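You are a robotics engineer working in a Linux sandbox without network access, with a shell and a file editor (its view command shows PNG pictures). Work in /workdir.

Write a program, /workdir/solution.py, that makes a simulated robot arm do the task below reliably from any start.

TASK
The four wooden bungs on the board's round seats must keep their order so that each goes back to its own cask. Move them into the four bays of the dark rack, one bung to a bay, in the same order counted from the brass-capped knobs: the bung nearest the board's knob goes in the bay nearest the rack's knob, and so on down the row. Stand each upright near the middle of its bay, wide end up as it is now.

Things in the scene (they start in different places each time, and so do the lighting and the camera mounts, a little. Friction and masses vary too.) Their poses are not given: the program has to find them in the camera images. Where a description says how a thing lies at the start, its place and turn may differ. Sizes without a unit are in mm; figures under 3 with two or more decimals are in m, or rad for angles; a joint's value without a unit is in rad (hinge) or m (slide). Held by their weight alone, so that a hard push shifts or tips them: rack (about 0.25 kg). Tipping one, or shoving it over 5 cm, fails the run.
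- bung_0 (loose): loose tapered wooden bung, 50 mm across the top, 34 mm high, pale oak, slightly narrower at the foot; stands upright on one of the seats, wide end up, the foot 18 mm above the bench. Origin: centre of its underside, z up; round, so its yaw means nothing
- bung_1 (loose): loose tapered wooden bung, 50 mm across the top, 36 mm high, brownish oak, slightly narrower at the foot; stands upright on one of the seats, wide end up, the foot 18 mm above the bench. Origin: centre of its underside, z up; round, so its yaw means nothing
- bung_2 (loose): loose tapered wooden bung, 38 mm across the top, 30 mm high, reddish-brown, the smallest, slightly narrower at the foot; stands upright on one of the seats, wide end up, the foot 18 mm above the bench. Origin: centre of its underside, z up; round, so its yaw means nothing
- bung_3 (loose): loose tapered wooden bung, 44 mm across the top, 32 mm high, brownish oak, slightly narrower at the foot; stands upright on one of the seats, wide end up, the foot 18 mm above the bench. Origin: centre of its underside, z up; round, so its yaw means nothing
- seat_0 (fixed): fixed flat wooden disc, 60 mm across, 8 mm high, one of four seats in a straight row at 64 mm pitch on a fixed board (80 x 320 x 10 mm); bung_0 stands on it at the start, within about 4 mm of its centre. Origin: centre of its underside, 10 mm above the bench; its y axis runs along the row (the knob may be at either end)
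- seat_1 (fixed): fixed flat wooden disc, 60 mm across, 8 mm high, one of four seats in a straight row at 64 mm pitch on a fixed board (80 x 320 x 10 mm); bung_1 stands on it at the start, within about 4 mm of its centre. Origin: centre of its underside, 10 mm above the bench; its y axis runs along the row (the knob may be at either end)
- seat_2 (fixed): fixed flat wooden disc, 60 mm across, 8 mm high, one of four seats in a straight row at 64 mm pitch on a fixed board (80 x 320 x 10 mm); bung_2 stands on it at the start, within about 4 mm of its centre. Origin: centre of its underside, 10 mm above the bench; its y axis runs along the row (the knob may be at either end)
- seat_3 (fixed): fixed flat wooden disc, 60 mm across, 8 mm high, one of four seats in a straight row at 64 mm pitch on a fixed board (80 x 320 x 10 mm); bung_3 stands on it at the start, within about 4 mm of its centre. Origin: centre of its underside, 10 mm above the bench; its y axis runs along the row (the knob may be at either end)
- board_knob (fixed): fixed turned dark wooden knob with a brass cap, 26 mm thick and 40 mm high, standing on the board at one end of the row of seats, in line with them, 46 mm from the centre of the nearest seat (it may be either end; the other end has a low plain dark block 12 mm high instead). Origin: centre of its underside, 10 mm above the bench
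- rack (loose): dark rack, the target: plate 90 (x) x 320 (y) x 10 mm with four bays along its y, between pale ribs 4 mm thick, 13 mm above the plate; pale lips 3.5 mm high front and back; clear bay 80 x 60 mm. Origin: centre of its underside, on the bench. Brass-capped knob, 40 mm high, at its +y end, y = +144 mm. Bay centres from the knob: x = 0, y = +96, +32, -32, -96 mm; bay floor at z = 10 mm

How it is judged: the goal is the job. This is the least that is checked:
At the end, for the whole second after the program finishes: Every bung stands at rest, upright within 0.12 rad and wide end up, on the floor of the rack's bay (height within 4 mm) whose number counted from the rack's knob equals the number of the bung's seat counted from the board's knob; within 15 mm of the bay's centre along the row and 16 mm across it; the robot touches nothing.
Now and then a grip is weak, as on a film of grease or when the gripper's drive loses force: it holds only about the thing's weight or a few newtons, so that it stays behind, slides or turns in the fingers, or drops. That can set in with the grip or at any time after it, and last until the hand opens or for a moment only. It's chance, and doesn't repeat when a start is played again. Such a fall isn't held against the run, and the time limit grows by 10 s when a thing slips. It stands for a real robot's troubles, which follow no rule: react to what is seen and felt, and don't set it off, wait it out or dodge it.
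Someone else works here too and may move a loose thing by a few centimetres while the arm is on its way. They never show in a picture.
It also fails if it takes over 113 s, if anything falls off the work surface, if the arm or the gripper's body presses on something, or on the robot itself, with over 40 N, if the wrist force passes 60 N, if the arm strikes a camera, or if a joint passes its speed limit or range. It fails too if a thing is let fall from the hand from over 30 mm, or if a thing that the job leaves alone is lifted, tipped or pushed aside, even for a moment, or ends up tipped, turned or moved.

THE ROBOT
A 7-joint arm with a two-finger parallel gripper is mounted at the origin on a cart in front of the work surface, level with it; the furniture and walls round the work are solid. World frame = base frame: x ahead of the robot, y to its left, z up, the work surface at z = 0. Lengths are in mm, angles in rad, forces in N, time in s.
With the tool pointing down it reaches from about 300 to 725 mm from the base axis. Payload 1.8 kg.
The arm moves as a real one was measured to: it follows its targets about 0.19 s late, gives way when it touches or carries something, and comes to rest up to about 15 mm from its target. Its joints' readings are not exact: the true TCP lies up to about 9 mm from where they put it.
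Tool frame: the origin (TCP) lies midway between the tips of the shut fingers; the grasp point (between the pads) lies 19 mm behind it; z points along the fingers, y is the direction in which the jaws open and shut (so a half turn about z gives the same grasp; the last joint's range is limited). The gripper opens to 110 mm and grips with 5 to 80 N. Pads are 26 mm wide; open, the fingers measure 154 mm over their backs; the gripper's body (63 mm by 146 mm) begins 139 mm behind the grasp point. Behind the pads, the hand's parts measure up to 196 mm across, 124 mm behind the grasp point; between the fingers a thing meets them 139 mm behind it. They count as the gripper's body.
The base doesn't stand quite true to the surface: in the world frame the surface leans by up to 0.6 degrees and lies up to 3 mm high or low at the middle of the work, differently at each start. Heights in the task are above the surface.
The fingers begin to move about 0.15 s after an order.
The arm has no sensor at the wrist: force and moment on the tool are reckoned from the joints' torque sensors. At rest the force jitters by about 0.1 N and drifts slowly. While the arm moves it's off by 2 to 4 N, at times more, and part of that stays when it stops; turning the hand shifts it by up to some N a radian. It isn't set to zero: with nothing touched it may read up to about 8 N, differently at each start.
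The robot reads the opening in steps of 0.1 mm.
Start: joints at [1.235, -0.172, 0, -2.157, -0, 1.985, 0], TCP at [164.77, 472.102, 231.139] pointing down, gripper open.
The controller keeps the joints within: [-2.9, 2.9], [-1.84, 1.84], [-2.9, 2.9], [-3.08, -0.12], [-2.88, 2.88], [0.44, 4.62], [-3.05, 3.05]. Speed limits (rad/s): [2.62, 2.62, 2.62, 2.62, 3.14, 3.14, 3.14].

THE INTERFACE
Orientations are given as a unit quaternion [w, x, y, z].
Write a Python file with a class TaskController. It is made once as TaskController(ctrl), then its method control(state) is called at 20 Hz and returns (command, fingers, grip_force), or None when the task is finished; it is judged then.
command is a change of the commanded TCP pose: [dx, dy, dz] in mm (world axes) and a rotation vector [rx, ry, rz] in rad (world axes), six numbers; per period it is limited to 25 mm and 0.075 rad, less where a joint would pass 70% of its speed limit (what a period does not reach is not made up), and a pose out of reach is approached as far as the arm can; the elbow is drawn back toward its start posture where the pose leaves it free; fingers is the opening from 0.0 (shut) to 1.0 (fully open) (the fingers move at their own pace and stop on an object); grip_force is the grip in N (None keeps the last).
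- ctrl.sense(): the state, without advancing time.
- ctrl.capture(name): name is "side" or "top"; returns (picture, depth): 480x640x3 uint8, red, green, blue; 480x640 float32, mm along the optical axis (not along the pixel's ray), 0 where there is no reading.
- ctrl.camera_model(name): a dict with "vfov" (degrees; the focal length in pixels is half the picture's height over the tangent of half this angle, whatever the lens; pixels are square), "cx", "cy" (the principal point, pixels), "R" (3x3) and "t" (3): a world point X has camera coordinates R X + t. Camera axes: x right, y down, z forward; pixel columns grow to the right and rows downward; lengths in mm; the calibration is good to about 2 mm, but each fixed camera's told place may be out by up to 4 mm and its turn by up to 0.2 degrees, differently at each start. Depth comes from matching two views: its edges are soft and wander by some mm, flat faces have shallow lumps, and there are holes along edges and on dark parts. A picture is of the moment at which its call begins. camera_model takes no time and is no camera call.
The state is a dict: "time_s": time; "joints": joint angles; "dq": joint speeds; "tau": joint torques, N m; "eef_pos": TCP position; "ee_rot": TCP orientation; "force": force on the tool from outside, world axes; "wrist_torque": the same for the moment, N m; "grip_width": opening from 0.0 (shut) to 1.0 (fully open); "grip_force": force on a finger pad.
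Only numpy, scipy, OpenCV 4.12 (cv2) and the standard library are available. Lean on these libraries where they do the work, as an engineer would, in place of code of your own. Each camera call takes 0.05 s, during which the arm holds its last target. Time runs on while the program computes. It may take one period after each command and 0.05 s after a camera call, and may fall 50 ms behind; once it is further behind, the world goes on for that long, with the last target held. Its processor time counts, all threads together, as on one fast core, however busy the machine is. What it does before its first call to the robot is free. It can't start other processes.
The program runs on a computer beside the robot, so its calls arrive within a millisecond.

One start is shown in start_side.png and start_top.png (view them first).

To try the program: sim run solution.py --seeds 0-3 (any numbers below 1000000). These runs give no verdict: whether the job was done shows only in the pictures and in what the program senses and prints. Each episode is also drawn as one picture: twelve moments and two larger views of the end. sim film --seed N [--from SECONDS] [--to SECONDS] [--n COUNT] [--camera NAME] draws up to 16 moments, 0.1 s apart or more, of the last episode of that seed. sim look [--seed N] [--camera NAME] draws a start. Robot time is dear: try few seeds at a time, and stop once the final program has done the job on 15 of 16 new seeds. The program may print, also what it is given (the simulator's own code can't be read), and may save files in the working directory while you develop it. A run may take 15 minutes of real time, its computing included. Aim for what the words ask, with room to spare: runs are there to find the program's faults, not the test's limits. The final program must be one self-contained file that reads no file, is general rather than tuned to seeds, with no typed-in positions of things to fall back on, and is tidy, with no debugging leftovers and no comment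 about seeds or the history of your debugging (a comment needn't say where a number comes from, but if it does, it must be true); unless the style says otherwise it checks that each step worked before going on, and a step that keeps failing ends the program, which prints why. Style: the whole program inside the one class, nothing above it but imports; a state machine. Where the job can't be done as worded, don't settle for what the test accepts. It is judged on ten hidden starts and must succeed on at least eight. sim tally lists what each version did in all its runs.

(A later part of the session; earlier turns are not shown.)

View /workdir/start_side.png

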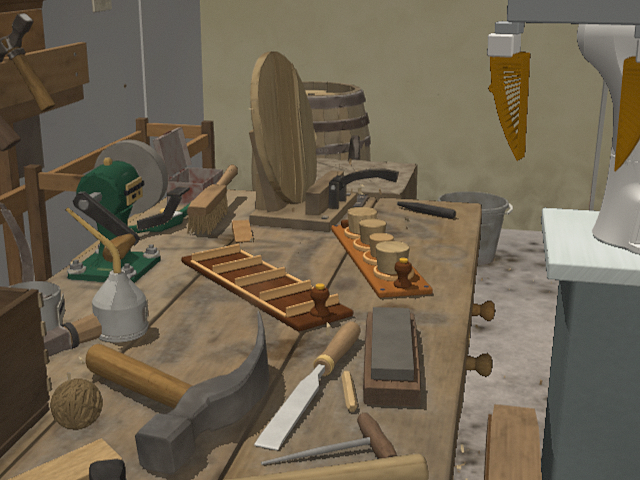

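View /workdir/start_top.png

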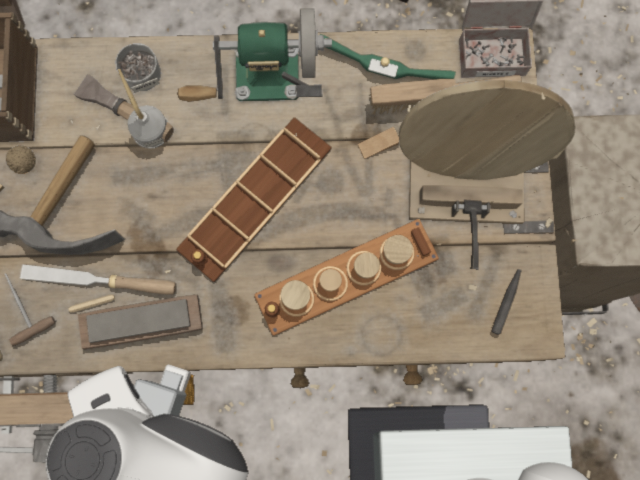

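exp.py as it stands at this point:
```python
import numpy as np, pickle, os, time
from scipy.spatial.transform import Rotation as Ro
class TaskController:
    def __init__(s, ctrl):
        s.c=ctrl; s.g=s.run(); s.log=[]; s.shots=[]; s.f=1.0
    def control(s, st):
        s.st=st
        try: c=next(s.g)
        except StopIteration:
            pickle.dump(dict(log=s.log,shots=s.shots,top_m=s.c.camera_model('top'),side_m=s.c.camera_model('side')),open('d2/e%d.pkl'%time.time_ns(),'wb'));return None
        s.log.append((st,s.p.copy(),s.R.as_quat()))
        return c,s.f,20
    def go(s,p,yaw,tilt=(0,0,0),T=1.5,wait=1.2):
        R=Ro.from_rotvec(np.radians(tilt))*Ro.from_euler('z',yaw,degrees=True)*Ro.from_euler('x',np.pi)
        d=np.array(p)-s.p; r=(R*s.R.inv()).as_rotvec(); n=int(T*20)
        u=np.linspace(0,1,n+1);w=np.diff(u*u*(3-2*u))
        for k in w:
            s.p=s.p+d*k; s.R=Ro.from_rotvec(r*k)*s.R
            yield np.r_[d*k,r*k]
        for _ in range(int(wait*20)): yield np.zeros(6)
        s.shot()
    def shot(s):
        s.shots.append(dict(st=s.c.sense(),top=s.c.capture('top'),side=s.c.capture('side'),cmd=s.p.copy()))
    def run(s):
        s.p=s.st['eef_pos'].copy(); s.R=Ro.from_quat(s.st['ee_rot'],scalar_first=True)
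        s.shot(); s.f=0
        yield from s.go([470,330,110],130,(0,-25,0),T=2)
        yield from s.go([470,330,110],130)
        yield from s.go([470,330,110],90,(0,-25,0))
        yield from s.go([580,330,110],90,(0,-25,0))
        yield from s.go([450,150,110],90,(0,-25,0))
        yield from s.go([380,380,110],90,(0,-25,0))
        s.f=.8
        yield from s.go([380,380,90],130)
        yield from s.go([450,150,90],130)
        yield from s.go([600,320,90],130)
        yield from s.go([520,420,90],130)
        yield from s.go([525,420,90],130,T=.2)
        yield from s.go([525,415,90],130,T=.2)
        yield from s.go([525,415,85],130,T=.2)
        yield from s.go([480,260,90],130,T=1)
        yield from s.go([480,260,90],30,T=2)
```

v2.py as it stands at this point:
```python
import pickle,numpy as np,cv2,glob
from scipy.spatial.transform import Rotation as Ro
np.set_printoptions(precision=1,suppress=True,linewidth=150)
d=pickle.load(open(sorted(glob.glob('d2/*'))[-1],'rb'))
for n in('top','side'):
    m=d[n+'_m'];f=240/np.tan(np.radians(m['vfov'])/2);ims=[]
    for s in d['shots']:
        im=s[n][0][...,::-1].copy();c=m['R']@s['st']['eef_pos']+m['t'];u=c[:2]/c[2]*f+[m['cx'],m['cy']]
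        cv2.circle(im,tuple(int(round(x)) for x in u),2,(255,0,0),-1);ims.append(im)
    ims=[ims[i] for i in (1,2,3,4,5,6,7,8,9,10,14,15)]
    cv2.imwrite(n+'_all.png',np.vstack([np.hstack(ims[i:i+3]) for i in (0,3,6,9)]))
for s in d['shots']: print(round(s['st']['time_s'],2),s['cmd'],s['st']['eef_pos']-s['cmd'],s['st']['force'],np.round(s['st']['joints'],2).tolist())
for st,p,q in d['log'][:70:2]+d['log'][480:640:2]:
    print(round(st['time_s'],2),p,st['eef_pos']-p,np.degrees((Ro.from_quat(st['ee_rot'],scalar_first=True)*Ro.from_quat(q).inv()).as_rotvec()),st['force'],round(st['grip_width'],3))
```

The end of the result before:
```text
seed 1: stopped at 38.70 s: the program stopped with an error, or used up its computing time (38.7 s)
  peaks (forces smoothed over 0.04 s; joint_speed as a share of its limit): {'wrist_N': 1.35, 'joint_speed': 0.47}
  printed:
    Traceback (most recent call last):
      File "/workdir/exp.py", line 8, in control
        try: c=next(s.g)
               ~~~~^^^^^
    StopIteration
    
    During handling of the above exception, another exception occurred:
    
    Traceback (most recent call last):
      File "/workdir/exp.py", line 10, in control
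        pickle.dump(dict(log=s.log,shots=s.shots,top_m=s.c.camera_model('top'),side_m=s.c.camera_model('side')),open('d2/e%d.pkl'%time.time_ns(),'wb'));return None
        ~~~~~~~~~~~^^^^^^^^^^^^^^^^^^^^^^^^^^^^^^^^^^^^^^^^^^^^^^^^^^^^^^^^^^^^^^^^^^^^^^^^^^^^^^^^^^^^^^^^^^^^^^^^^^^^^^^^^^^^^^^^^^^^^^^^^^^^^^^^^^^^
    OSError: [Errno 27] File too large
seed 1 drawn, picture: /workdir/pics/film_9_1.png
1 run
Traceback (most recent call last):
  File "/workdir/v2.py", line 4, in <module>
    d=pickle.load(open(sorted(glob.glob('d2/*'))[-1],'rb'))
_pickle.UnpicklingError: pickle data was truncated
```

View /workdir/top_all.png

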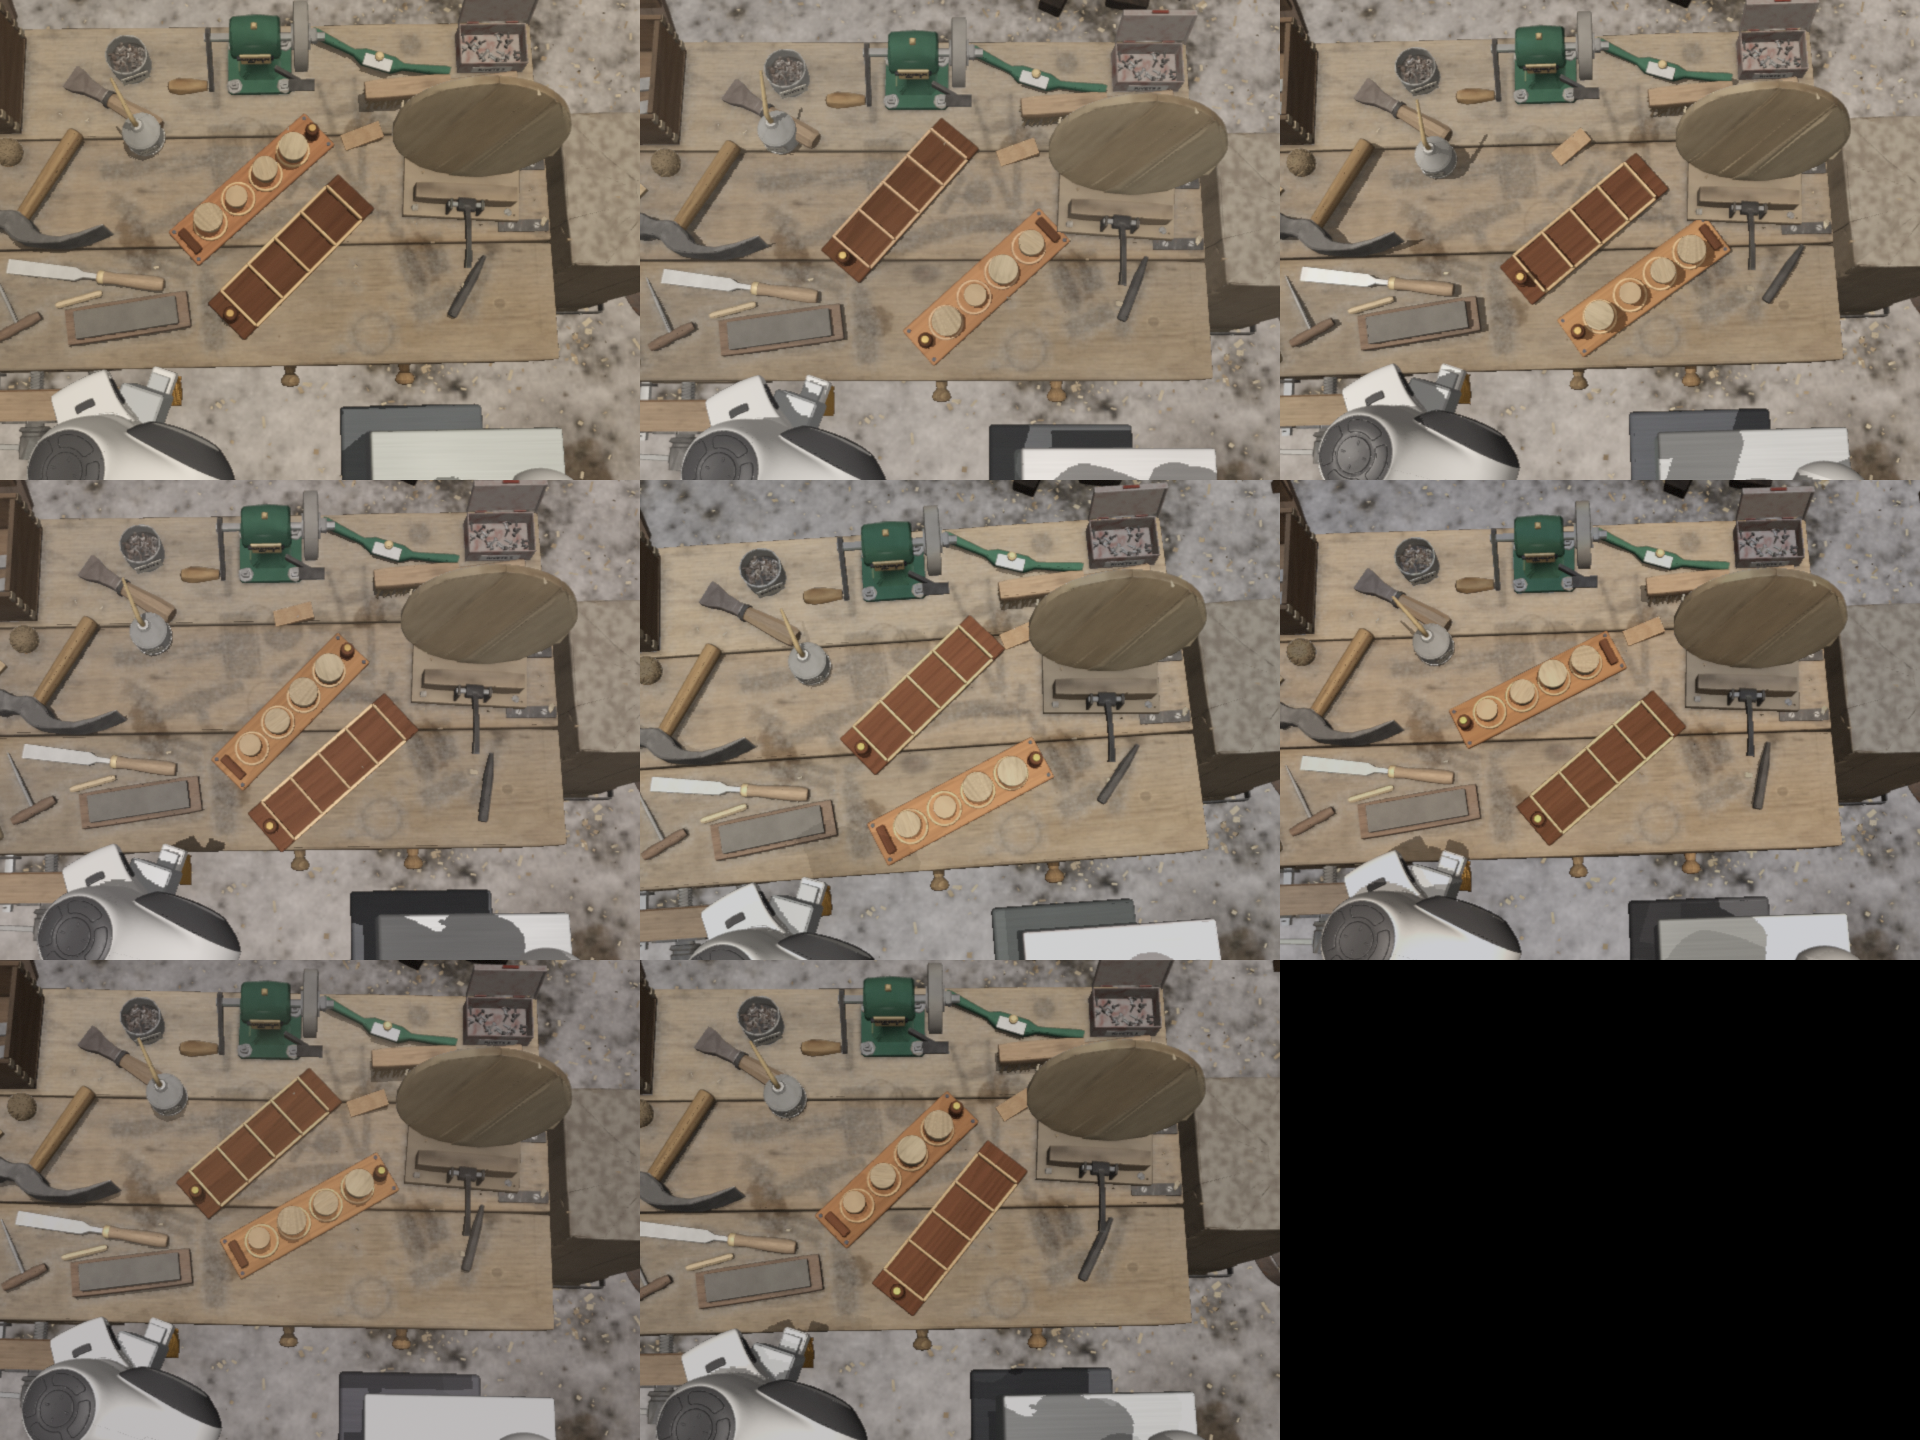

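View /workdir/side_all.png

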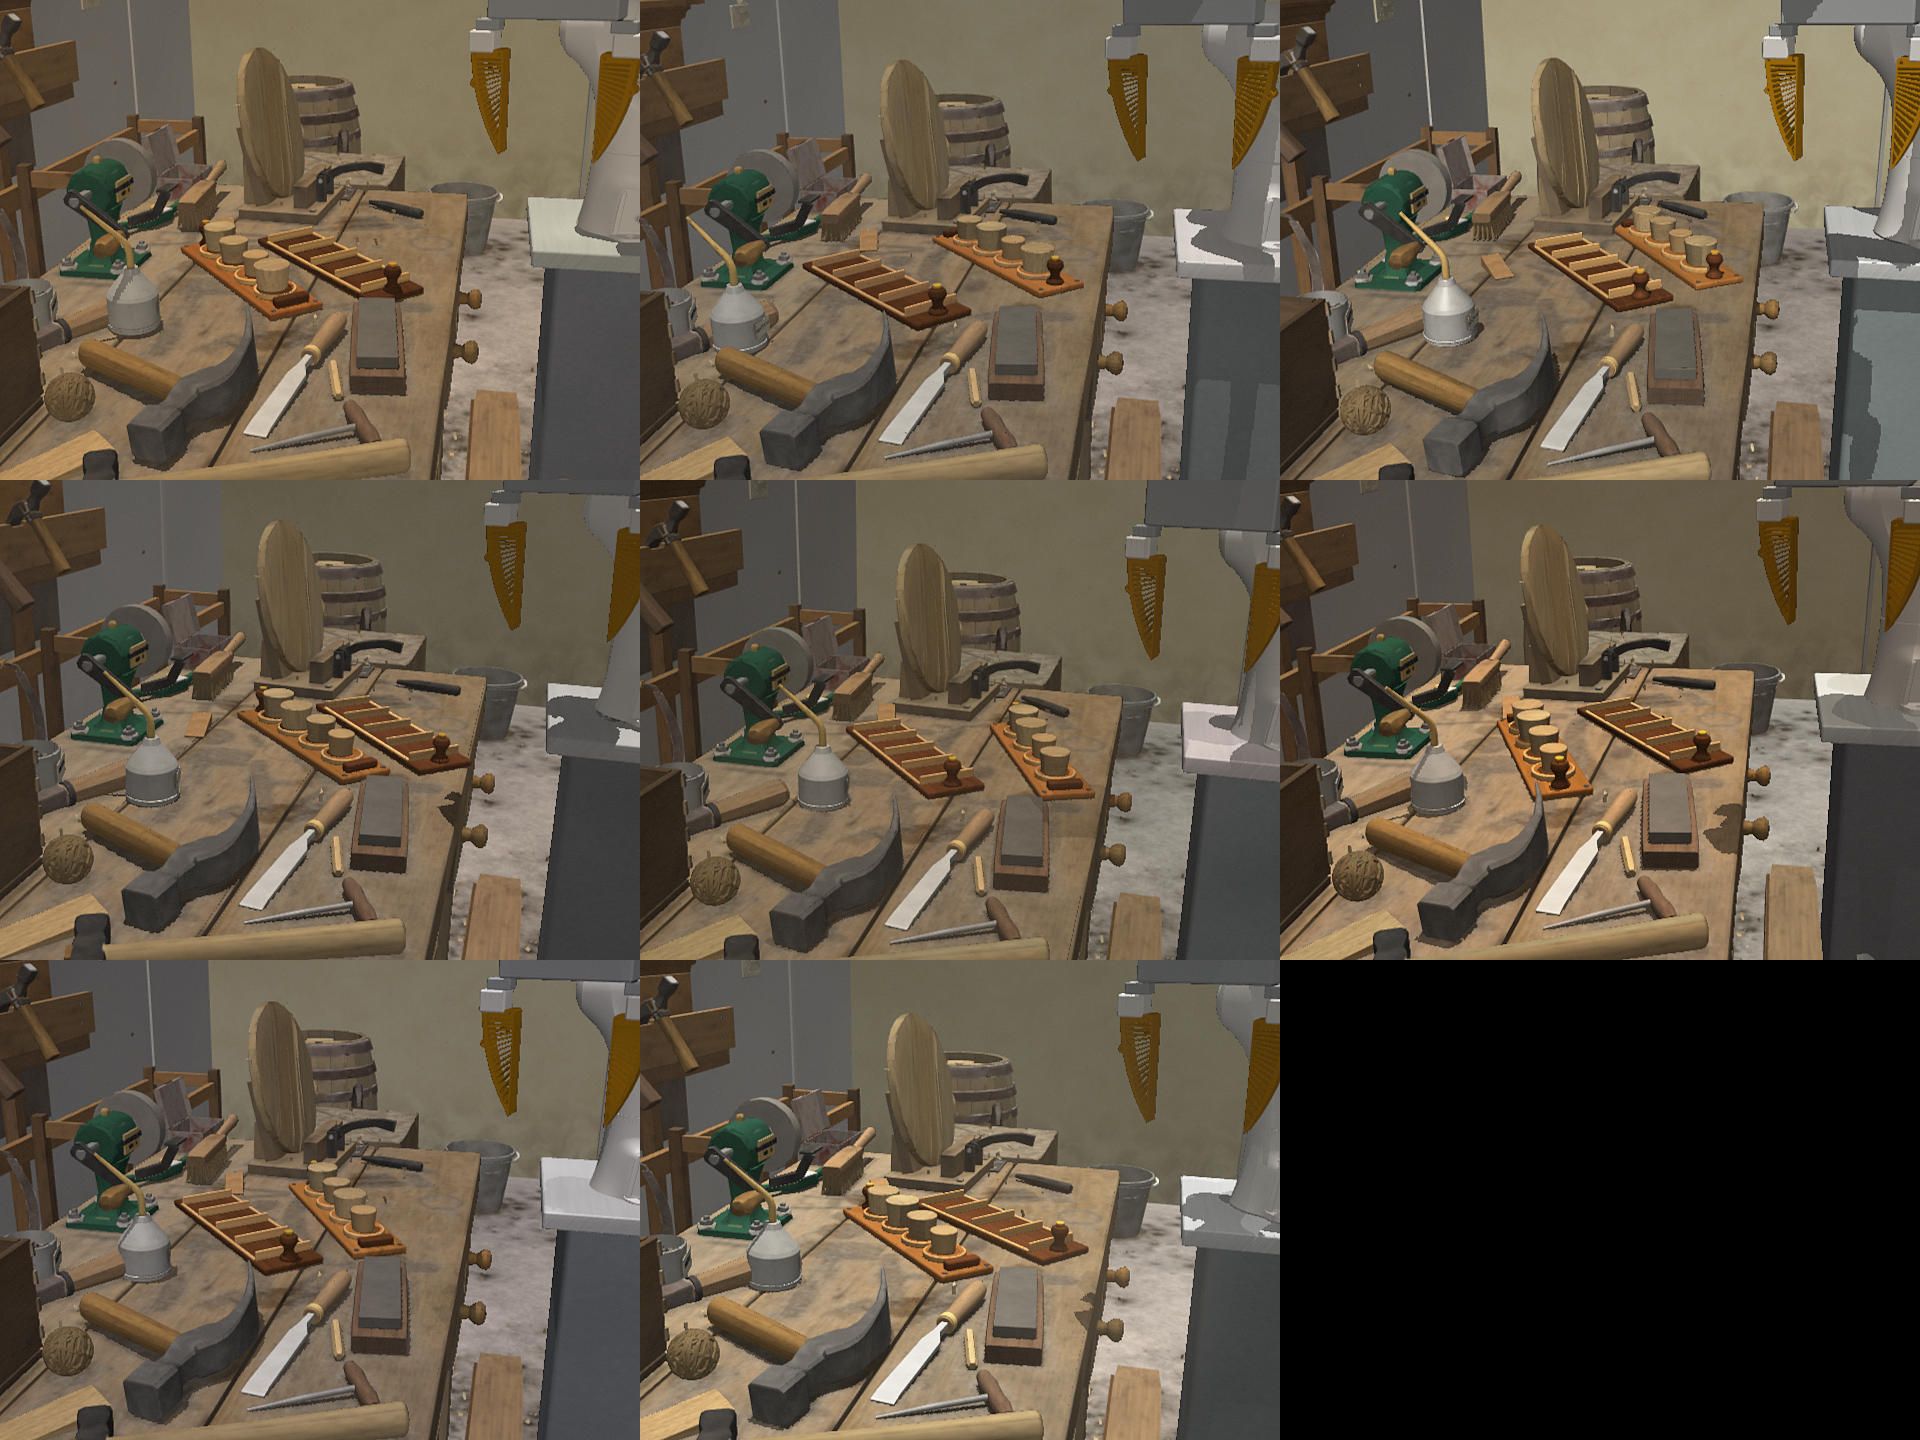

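```bash
cd /workdir; ls -la d2; rm d2/*; python3 - <<'E'
s=open('exp.py').read()
s=s.replace("shots=s.shots,","").replace("'d2/e%d.pkl'%time.time_ns()","'d2/log.pkl'")
s=s.replace("cmd=s.p.copy()))\n","cmd=s.p.copy()))\n        pickle.dump(s.shots[-1],open('d2/s%02d.pkl'%len(s.shots),'wb'))\n")
open('exp.py','w').write(s)
s=open('v2.py').read()
s=s.replace("d=pickle.load(open(sorted(glob.glob('d2/*'))[-1],'rb'))","d=pickle.load(open('d2/log.pkl','rb'));d['shots']=[pickle.load(open(f,'rb')) for f in sorted(glob.glob('d2/s*'))]")
open('v2.py','w').write(s)
E
sim run exp.py --seeds 2; python3 v2.py
```

```text
total 65544
drwxr-xr-x 2 agent agent     4096 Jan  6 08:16 .
drwxr-xr-x 5 agent agent     4096 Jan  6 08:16 ..
-rw-r--r-- 1 agent agent 67108864 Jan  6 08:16 e1799223395600642357.pkl
seed 2: ran (40.0 s)
  peaks (forces smoothed over 0.04 s; joint_speed as a share of its limit): {'wrist_N': 1.37, 'joint_speed': 0.47}; upsets: ['rack was moved 19 mm at 1.7 s']
seed 2 drawn, picture: /workdir/pics/film_10_2.png
1 run
0.0 [165.3 472.5 232. ] [0. 0. 0.] [-0.2 -0.4 -3.7] [1.24, -0.17, -0.0, -2.16, -0.0, 1.99, 0.0]
3.3 [470. 330. 110.] [ 0.1 -2.2  1. ] [-0.5  0.4 -3.7] [0.84, -0.03, -0.15, -2.45, -0.66, 2.66, -0.99]
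6.1 [470. 330. 110.] [ 3.7 -2.4 -0.7] [-0.7  0.4 -2.5] [0.68, 0.16, -0.07, -2.09, -0.01, 2.27, -1.65]
8.9 [470. 330. 110.] [ 4.1  0.3 -3.5] [ 0.7 -1.  -3.6] [0.71, -0.0, -0.02, -2.43, -0.64, 2.67, -0.34]
11.7 [580. 330. 110.] [-1.6 -7.2  1.3] [-0.6 -1.  -2.9] [0.63, 0.18, -0.06, -2.19, -0.56, 2.68, -0.52]
14.5 [450. 150. 110.] [ 4.6 -1.3 -2.1] [ 0.6  0.2 -4.4] [0.44, -0.33, -0.12, -2.82, -0.66, 2.84, -0.64]
17.3 [380. 380. 110.] [-1.4  0.9 -0.5] [-0.1 -0.9 -3.9] [0.65, -0.11, 0.26, -2.53, -0.63, 2.63, -0.14]
20.1 [380. 380.  90.] [ 5.3 -2.4 -0.9] [-0.8  1.2 -4.2] [0.73, 0.09, 0.05, -2.24, -0.03, 2.35, -1.46]
22.9 [450. 150.  90.] [ 3.8 -1.  -2.5] [ 0.2 -0.5 -4. ] [0.45, -0.05, -0.13, -2.41, -0.02, 2.35, -1.92]
25.7 [600. 320.  90.] [ 3.5 -4.  -0.3] [-1.  -0.7 -3.7] [0.49, 0.48, -0.01, -1.66, -0.01, 2.16, -1.79]
28.5 [520. 420.  90.] [ 7.5  6.1 -3.2] [ 0.1 -1.  -3.4] [0.65, 0.48, 0.03, -1.67, -0.01, 2.16, -1.6]
30.0 [525. 420.  90.] [ 5.2  2.8 -3.2] [-0.8 -0.1 -3.3] [0.65, 0.48, 0.02, -1.67, -0.01, 2.16, -1.6]
31.5 [525. 415.  90.] [ 7.8  4.4 -3.3] [-0.9  0.2 -3.9] [0.65, 0.48, 0.02, -1.67, -0.01, 2.16, -1.6]
33.0 [525. 415.  85.] [ 5.7  2.4 -1. ] [-0.9  0.9 -4. ] [0.65, 0.48, 0.02, -1.67, -0.01, 2.16, -1.6]
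35.3 [480. 260.  90.] [ 2.9 -2.  -1.5] [ 0.7  0.3 -4.8] [0.55, 0.14, -0.05, -2.17, -0.01, 2.29, -1.76]
38.6 [480. 260.  90.] [ 4.  -3.8 -1.4] [-0.6 -1.8 -2.7] [0.57, 0.14, -0.07, -2.17, -0.0, 2.29, -0.05]
0.0 [165.8 472.3 231.8] [-0.6  0.3  0.2] [ 0.   0.  -0.1] [-0.2 -0.4 -3.7] 1.0
0.2 [170.1 470.3 230. ] [-4.9  2.3  2. ] [ 0.2  0.4 -0.9] [-0.3 -0.6 -3.9] 1.0
0.3 [178.4 466.4 226.7] [-12.9   6.1   5.2] [ 0.6  1.  -2.5] [-0.4 -0.4 -3.9] 0.918
0.4 [190.  461.  222.1] [-23.2  11.    9.9] [ 1.   1.8 -4.4] [-0.7 -0.3 -3. ] 0.588
0.5 [204.6 454.1 216.2] [-32.4  15.4  14.8] [ 1.4  2.6 -6.1] [-1.8 -0.4 -2.6] 0.215
0.6 [221.7 446.1 209.4] [-39.7  17.6  18.7] [ 1.5  3.2 -7.5] [-0.3 -0.  -3.9] 0.026
0.7 [240.9 437.2 201.7] [-44.9  19.3  21.5] [ 1.6  3.6 -8.8] [-0.6  1.  -3.8] 0.004
0.8 [261.7 427.4 193.4] [-48.4  21.4  23.2] [ 1.8  4.  -9.9] [-1.   0.1 -3.8] 0.004
0.9 [283.6 417.2 184.6] [-50.8  23.3  24. ] [  2.    4.2 -10.7] [-2.   0.  -3.9] 0.004
1.0 [306.2 406.6 175.6] [-52.3  24.7  24.4] [  2.1   4.4 -11.3] [-1.1  0.  -3.4] 0.004
1.1 [329.  395.9 166.4] [-52.9  25.7  24.5] [  2.3   4.4 -11.7] [-1.7 -0.4 -3.7] 0.004
1.2 [351.7 385.4 157.4] [-52.5  26.   24.3] [  2.4   4.4 -11.8] [-1.   1.5 -2.9] 0.004
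1.3 [373.6 375.1 148.6] [-51.1  25.6  23.8] [  2.4   4.3 -11.8] [-1.4  0.2 -2.9] 0.004
1.4 [394.4 365.4 140.3] [-48.7  24.5  22.9] [  2.4   4.1 -11.5] [-0.7  0.8 -3.3] 0.004
1.5 [413.5 356.4 132.6] [-45.4  22.7  21.6] [  2.4   3.8 -10.9] [-0.9 -0.  -3.3] 0.004
1.6 [430.7 348.4 125.7] [-41.2  20.3  20. ] [  2.2   3.5 -10.2] [-0.8  0.8 -2.9] 0.004
1.7 [445.3 341.6 119.9] [-36.2  17.3  17.9] [ 2.   3.1 -9.3] [-2.1  0.6 -3.4] 0.004
1.8 [456.9 336.1 115.2] [-30.3  13.7  15.4] [ 1.8  2.6 -8.1] [-1.2 -0.6 -3.1] 0.004
1.9 [465.1 332.3 112. ] [-23.4   9.7  12.4] [ 1.4  2.1 -6.7] [-0.9  1.3 -2.8] 0.004
2.0 [469.4 330.3 110.2] [-15.5   5.2   8.8] [ 1.   1.5 -5.1] [-0.5  1.1 -3.3] 0.004
2.1 [470. 330. 110.] [-7.1  0.7  4.9] [ 0.5  0.9 -3.5] [-1.5 -0.1 -3.8] 0.004
2.2 [470. 330. 110.] [-1.7 -2.3  2.2] [ 0.1  0.5 -2.4] [-1.7 -0.2 -2.6] 0.004
2.3 [470. 330. 110.] [ 0.6 -3.7  0.9] [-0.1  0.4 -1.9] [-2.1  1.2 -2.4] 0.004
2.4 [470. 330. 110.] [ 0.8 -3.6  0.8] [-0.2  0.3 -1.7] [-1.4  1.  -1.6] 0.004
2.5 [470. 330. 110.] [ 0.3 -2.7  0.8] [-0.2  0.3 -1.5] [-1.4  0.7 -3.6] 0.004
2.6 [470. 330. 110.] [-0.2 -2.   0.9] [-0.2  0.3 -1.5] [-1.2  0.8 -3.5] 0.004
2.7 [470. 330. 110.] [-0.3 -1.8  0.9] [-0.2  0.3 -1.4] [-1.   0.4 -3.1] 0.004
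2.8 [470. 330. 110.] [-0.2 -1.9  0.9] [-0.2  0.3 -1.4] [-0.7  0.7 -3.2] 0.004
2.9 [470. 330. 110.] [-0.1 -2.1  0.9] [-0.2  0.3 -1.4] [-0.9  0.7 -3.7] 0.004
3.0 [470. 330. 110.] [ 0.  -2.2  1. ] [-0.3  0.3 -1.4] [-0.7  0.6 -3.6] 0.004
3.1 [470. 330. 110.] [ 0.1 -2.2  1. ] [-0.3  0.3 -1.4] [-0.8  0.5 -3.9] 0.004
3.2 [470. 330. 110.] [ 0.1 -2.2  1. ] [-0.3  0.3 -1.4] [-0.7  0.5 -3.7] 0.004
3.3 [470. 330. 110.] [ 0.1 -2.2  1. ] [-0.3  0.2 -1.4] [-0.5  0.4 -3.7] 0.004
3.5 [470. 330. 110.] [ 0.2 -2.3  1.1] [-0.3 -0.5 -1.4] [-0.4  0.1 -3.4] 0.004
3.6 [470. 330. 110.] [ 0.4 -2.5  1.1] [-0.4 -1.6 -1.3] [-0.1  0.3 -2.8] 0.004
24.9 [600. 320.  90.] [ 3.3 -4.2 -1. ] [-0.  -1.2  0.9] [-1.1 -1.  -2.9] 0.8
25.0 [600. 320.  90.] [ 3.4 -4.1 -0.7] [-0.  -1.2  0.9] [-1.  -0.8 -3. ] 0.8
25.1 [600. 320.  90.] [ 3.5 -4.1 -0.4] [-0.  -1.2  0.9] [-0.8 -0.5 -3.4] 0.8
25.2 [600. 320.  90.] [ 3.5 -4.  -0.3] [-0.  -1.2  0.9] [-0.9 -0.7 -3.8] 0.8
25.3 [600. 320.  90.] [ 3.5 -4.  -0.3] [-0.  -1.2  0.9] [-0.8 -0.6 -4.1] 0.8
25.4 [600. 320.  90.] [ 3.5 -4.1 -0.3] [-0.  -1.2  0.9] [-0.8 -0.7 -3.8] 0.8
25.5 [600. 320.  90.] [ 3.5 -4.  -0.4] [-0.  -1.2  0.9] [-1.  -0.6 -3.8] 0.8
25.6 [600. 320.  90.] [ 3.5 -4.  -0.3] [-0.  -1.2  0.9] [-0.9 -0.9 -3.7] 0.8
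25.7 [599.7 320.3  90. ] [ 3.8 -4.4 -0.3] [-0.  -1.2  0.9] [-1.  -0.7 -3.7] 0.8
25.9 [597.8 322.8  90. ] [ 5.8 -6.9 -0.3] [-0.  -1.2  0.8] [-0.6 -0.9 -3.8] 0.8
26.0 [594.1 327.4  90. ] [  9.4 -11.3  -0.3] [-0.  -1.2  0.8] [-0.3 -0.7 -3.6] 0.8
26.1 [589.  333.8  90. ] [ 13.7 -16.3  -0.4] [ 0.  -1.1  0.8] [ 0.6 -1.6 -4.1] 0.8
26.2 [582.7 341.6  90. ] [ 18.  -20.3  -0.4] [ 0.1 -1.1  0.7] [ 0.1 -2.1 -3.6] 0.8
26.3 [575.6 350.5  90. ] [ 21.5 -22.6  -0.4] [ 0.2 -1.1  0.7] [-0.5 -1.4 -5.5] 0.8
26.4 [568.  360.1  90. ] [ 24.1 -23.1  -0.4] [ 0.3 -1.   0.7] [-0.4 -0.4 -4.2] 0.8
26.5 [560. 370.  90.] [ 25.8 -22.4  -0.4] [ 0.4 -0.9  0.7] [-0.1 -1.  -4.2] 0.8
26.6 [552.  379.9  90. ] [ 26.8 -20.9  -0.4] [ 0.5 -0.9  0.7] [-0.6 -1.6 -4. ] 0.8
26.7 [544.4 389.5  90. ] [ 26.7 -19.2  -0.9] [ 0.6 -0.8  0.7] [ 0.  -1.2 -3.6] 0.8
26.8 [537.3 398.4  90. ] [ 25.6 -17.1  -1.6] [ 0.7 -0.6  0.7] [ 0.   0.2 -2.8] 0.8
26.9 [531.  406.2  90. ] [ 23.8 -14.5  -2.2] [ 0.7 -0.5  0.7] [ 0.2 -0.8 -3.1] 0.8
27.0 [525.9 412.6  90. ] [ 21.3 -11.3  -2.7] [ 0.7 -0.4  0.7] [-0.2  0.2 -4.6] 0.8
27.1 [522.2 417.2  90. ] [18.2 -7.3 -3. ] [ 0.8 -0.3  0.7] [-0.5  0.3 -4. ] 0.8
27.2 [520.3 419.7  90. ] [14.6 -2.7 -3.1] [ 0.8 -0.2  0.7] [ 0.7  0.  -4.4] 0.8
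27.3 [520. 420.  90.] [10.6  2.3 -3.2] [ 0.8 -0.2  0.6] [-0.5  0.  -3.1] 0.8
27.4 [520. 420.  90.] [ 8.1  5.4 -3.2] [ 0.8 -0.2  0.6] [-0.4 -0.3 -3.4] 0.8
27.5 [520. 420.  90.] [ 7.3  6.4 -3.2] [ 0.8 -0.2  0.6] [-0.2 -1.1 -3.5] 0.8
27.6 [520. 420.  90.] [ 7.3  6.4 -3.2] [ 0.8 -0.2  0.6] [-0.3 -1.5 -3.3] 0.8
27.7 [520. 420.  90.] [ 7.3  6.4 -3.2] [ 0.8 -0.2  0.6] [-0.2 -1.3 -3.2] 0.8
27.8 [520. 420.  90.] [ 7.3  6.4 -3.2] [ 0.8 -0.2  0.6] [-0.  -1.  -3.3] 0.8
27.9 [520. 420.  90.] [ 7.3  6.4 -3.2] [ 0.8 -0.2  0.6] [-0.2 -1.3 -3.3] 0.8
28.0 [520. 420.  90.] [ 7.3  6.4 -3.2] [ 0.8 -0.2  0.6] [-0.1 -1.  -3.4] 0.8
28.1 [520. 420.  90.] [ 7.3  6.4 -3.2] [ 0.8 -0.2  0.6] [-0.1 -1.1 -3.3] 0.8
28.2 [520. 420.  90.] [ 7.3  6.4 -3.2] [ 0.8 -0.2  0.6] [-0.  -1.  -3.3] 0.8
28.3 [520. 420.  90.] [ 7.3  6.3 -3.2] [ 0.8 -0.2  0.6] [-0.1 -1.  -3.4] 0.8
28.4 [520. 420.  90.] [ 7.4  6.2 -3.2] [ 0.8 -0.2  0.6] [-0.1 -0.9 -3.5] 0.8
28.5 [520.8 420.   90. ] [ 6.7  6.1 -3.2] [ 0.8 -0.2  0.6] [ 0.1 -1.  -3.4] 0.8
28.7 [524.2 420.   90. ] [ 3.5  5.9 -3.2] [ 0.8 -0.2  0.6] [ 0.4 -1.4 -3.1] 0.8
28.8 [525. 420.  90.] [ 3.   5.5 -3.2] [ 0.8 -0.2  0.5] [ 0.6 -1.1 -2.6] 0.8
28.9 [525. 420.  90.] [ 3.8  4.5 -3.2] [ 0.7 -0.3  0.4] [ 0.2  0.2 -2.9] 0.8
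29.0 [525. 420.  90.] [ 4.5  3.6 -3.2] [ 0.7 -0.3  0.4] [-0.   0.5 -3.5] 0.8
29.1 [525. 420.  90.] [ 4.9  3.1 -3.2] [ 0.7 -0.3  0.3] [ 0.1  0.1 -3.6] 0.8
29.2 [525. 420.  90.] [ 5.   3.  -3.2] [ 0.7 -0.3  0.3] [-0.1  0.  -3.5] 0.8
29.3 [525. 420.  90.] [ 5.   3.  -3.3] [ 0.7 -0.3  0.3] [-0.2 -0.1 -3.6] 0.8
29.4 [525. 420.  90.] [ 5.   3.  -3.3] [ 0.7 -0.3  0.3] [-0.2  0.2 -3.5] 0.8
29.5 [525. 420.  90.] [ 5.   3.  -3.2] [ 0.7 -0.3  0.3] [-0.3  0.  -3.4] 0.8
29.6 [525. 420.  90.] [ 5.   2.9 -3.2] [ 0.7 -0.3  0.3] [-0.5  0.1 -3.3] 0.8
29.7 [525. 420.  90.] [ 5.1  2.9 -3.2] [ 0.7 -0.3  0.3] [-0.1  0.1 -3.6] 0.8
29.8 [525. 420.  90.] [ 5.1  2.8 -3.3] [ 0.7 -0.3  0.3] [-0.5 -0.  -3.4] 0.8
29.9 [525. 420.  90.] [ 5.2  2.8 -3.2] [ 0.7 -0.3  0.3] [-0.6 -0.1 -3.5] 0.8
30.0 [525.  419.2  90. ] [ 5.2  3.5 -3.2] [ 0.6 -0.3  0.3] [-0.8 -0.1 -3.3] 0.8
30.2 [525.  415.8  90. ] [ 5.2  6.9 -3.3] [ 0.6 -0.4  0.3] [-0.5 -0.  -3.5] 0.8
30.3 [525. 415.  90.] [ 5.5  7.3 -3.3] [ 0.6 -0.4  0.3] [-0.7  0.3 -3.4] 0.8
30.4 [525. 415.  90.] [ 6.4  6.2 -3.3] [ 0.6 -0.4  0.2] [-0.8  0.4 -3.4] 0.8
30.5 [525. 415.  90.] [ 7.4  5.  -3.3] [ 0.5 -0.4  0.1] [-1.2  0.2 -3.8] 0.8
30.6 [525. 415.  90.] [ 7.8  4.5 -3.3] [ 0.5 -0.4  0. ] [-1.   0.4 -4. ] 0.8
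30.7 [525. 415.  90.] [ 7.8  4.4 -3.3] [ 0.5 -0.4  0. ] [-1.2  0.4 -4. ] 0.8
30.8 [525. 415.  90.] [ 7.8  4.4 -3.3] [ 0.5 -0.4  0. ] [-1.1  0.4 -3.8] 0.8
30.9 [525. 415.  90.] [ 7.8  4.4 -3.3] [ 0.5 -0.4  0. ] [-1.   0.2 -3.8] 0.8
31.0 [525. 415.  90.] [ 7.8  4.5 -3.3] [ 0.5 -0.4  0. ] [-1.   0.2 -3.8] 0.8
31.1 [525. 415.  90.] [ 7.8  4.4 -3.3] [ 0.5 -0.4  0. ] [-1.   0.2 -3.8] 0.8
31.2 [525. 415.  90.] [ 7.8  4.5 -3.3] [ 0.5 -0.4  0. ] [-1.   0.1 -3.9] 0.8
31.3 [525. 415.  90.] [ 7.8  4.4 -3.3] [ 0.5 -0.4  0. ] [-0.9  0.  -3.9] 0.8
31.4 [525. 415.  90.] [ 7.8  4.5 -3.3] [ 0.5 -0.4  0. ] [-0.8  0.3 -4.1] 0.8
31.5 [525.  415.   89.2] [ 7.8  4.4 -2.5] [ 0.5 -0.4  0. ] [-0.9  0.2 -3.9] 0.8
31.7 [525.  415.   85.8] [7.8 4.4 0.9] [ 0.5 -0.4  0. ] [-0.9  0.3 -3.8] 0.8
31.8 [525. 415.  85.] [7.7 4.3 1.6] [ 0.5 -0.4  0. ] [-0.6  0.6 -3.9] 0.8
31.9 [525. 415.  85.] [6.9 3.7 0.6] [ 0.4 -0.3  0. ] [-0.5  0.9 -3.9] 0.8
32.0 [525. 415.  85.] [ 6.1  2.9 -0.4] [ 0.3 -0.2 -0. ] [-1.3  0.6 -4.1] 0.8
32.1 [525. 415.  85.] [ 5.7  2.5 -1. ] [ 0.3 -0.2 -0. ] [-0.8  0.8 -4.3] 0.8
32.2 [525. 415.  85.] [ 5.6  2.5 -1.1] [ 0.3 -0.2 -0. ] [-0.8  0.9 -4.1] 0.8
32.3 [525. 415.  85.] [ 5.6  2.5 -1.1] [ 0.3 -0.2 -0. ] [-0.6  1.  -4.3] 0.8
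32.4 [525. 415.  85.] [ 5.6  2.4 -1. ] [ 0.3 -0.2 -0. ] [-0.7  0.9 -4.3] 0.8
32.5 [525. 415.  85.] [ 5.6  2.4 -1. ] [ 0.3 -0.2 -0. ] [-0.9  0.9 -4.3] 0.8
32.6 [525. 415.  85.] [ 5.6  2.4 -1. ] [ 0.3 -0.2 -0. ] [-0.9  0.8 -4.1] 0.8
32.7 [525. 415.  85.] [ 5.7  2.4 -1.1] [ 0.3 -0.2 -0. ] [-1.1  1.  -4.1] 0.8
32.8 [525. 415.  85.] [ 5.7  2.4 -1.1] [ 0.3 -0.2 -0. ] [-1.1  0.9 -4. ] 0.8
32.9 [525. 415.  85.] [ 5.7  2.4 -1.1] [ 0.3 -0.2 -0. ] [-0.9  1.  -4.2] 0.8
33.0 [524.7 413.9  85. ] [ 6.   3.5 -1.1] [ 0.3 -0.2 -0. ] [-0.9  0.9 -4. ] 0.8
33.2 [522.3 405.6  85.3] [ 8.4 11.8 -1.4] [ 0.3 -0.2 -0. ] [-1.1  1.  -3.9] 0.8
33.3 [518.  390.8  85.8] [12.7 25.8 -2.2] [ 0.2 -0.2 -0.1] [-0.8  1.5 -3.3] 0.8
```

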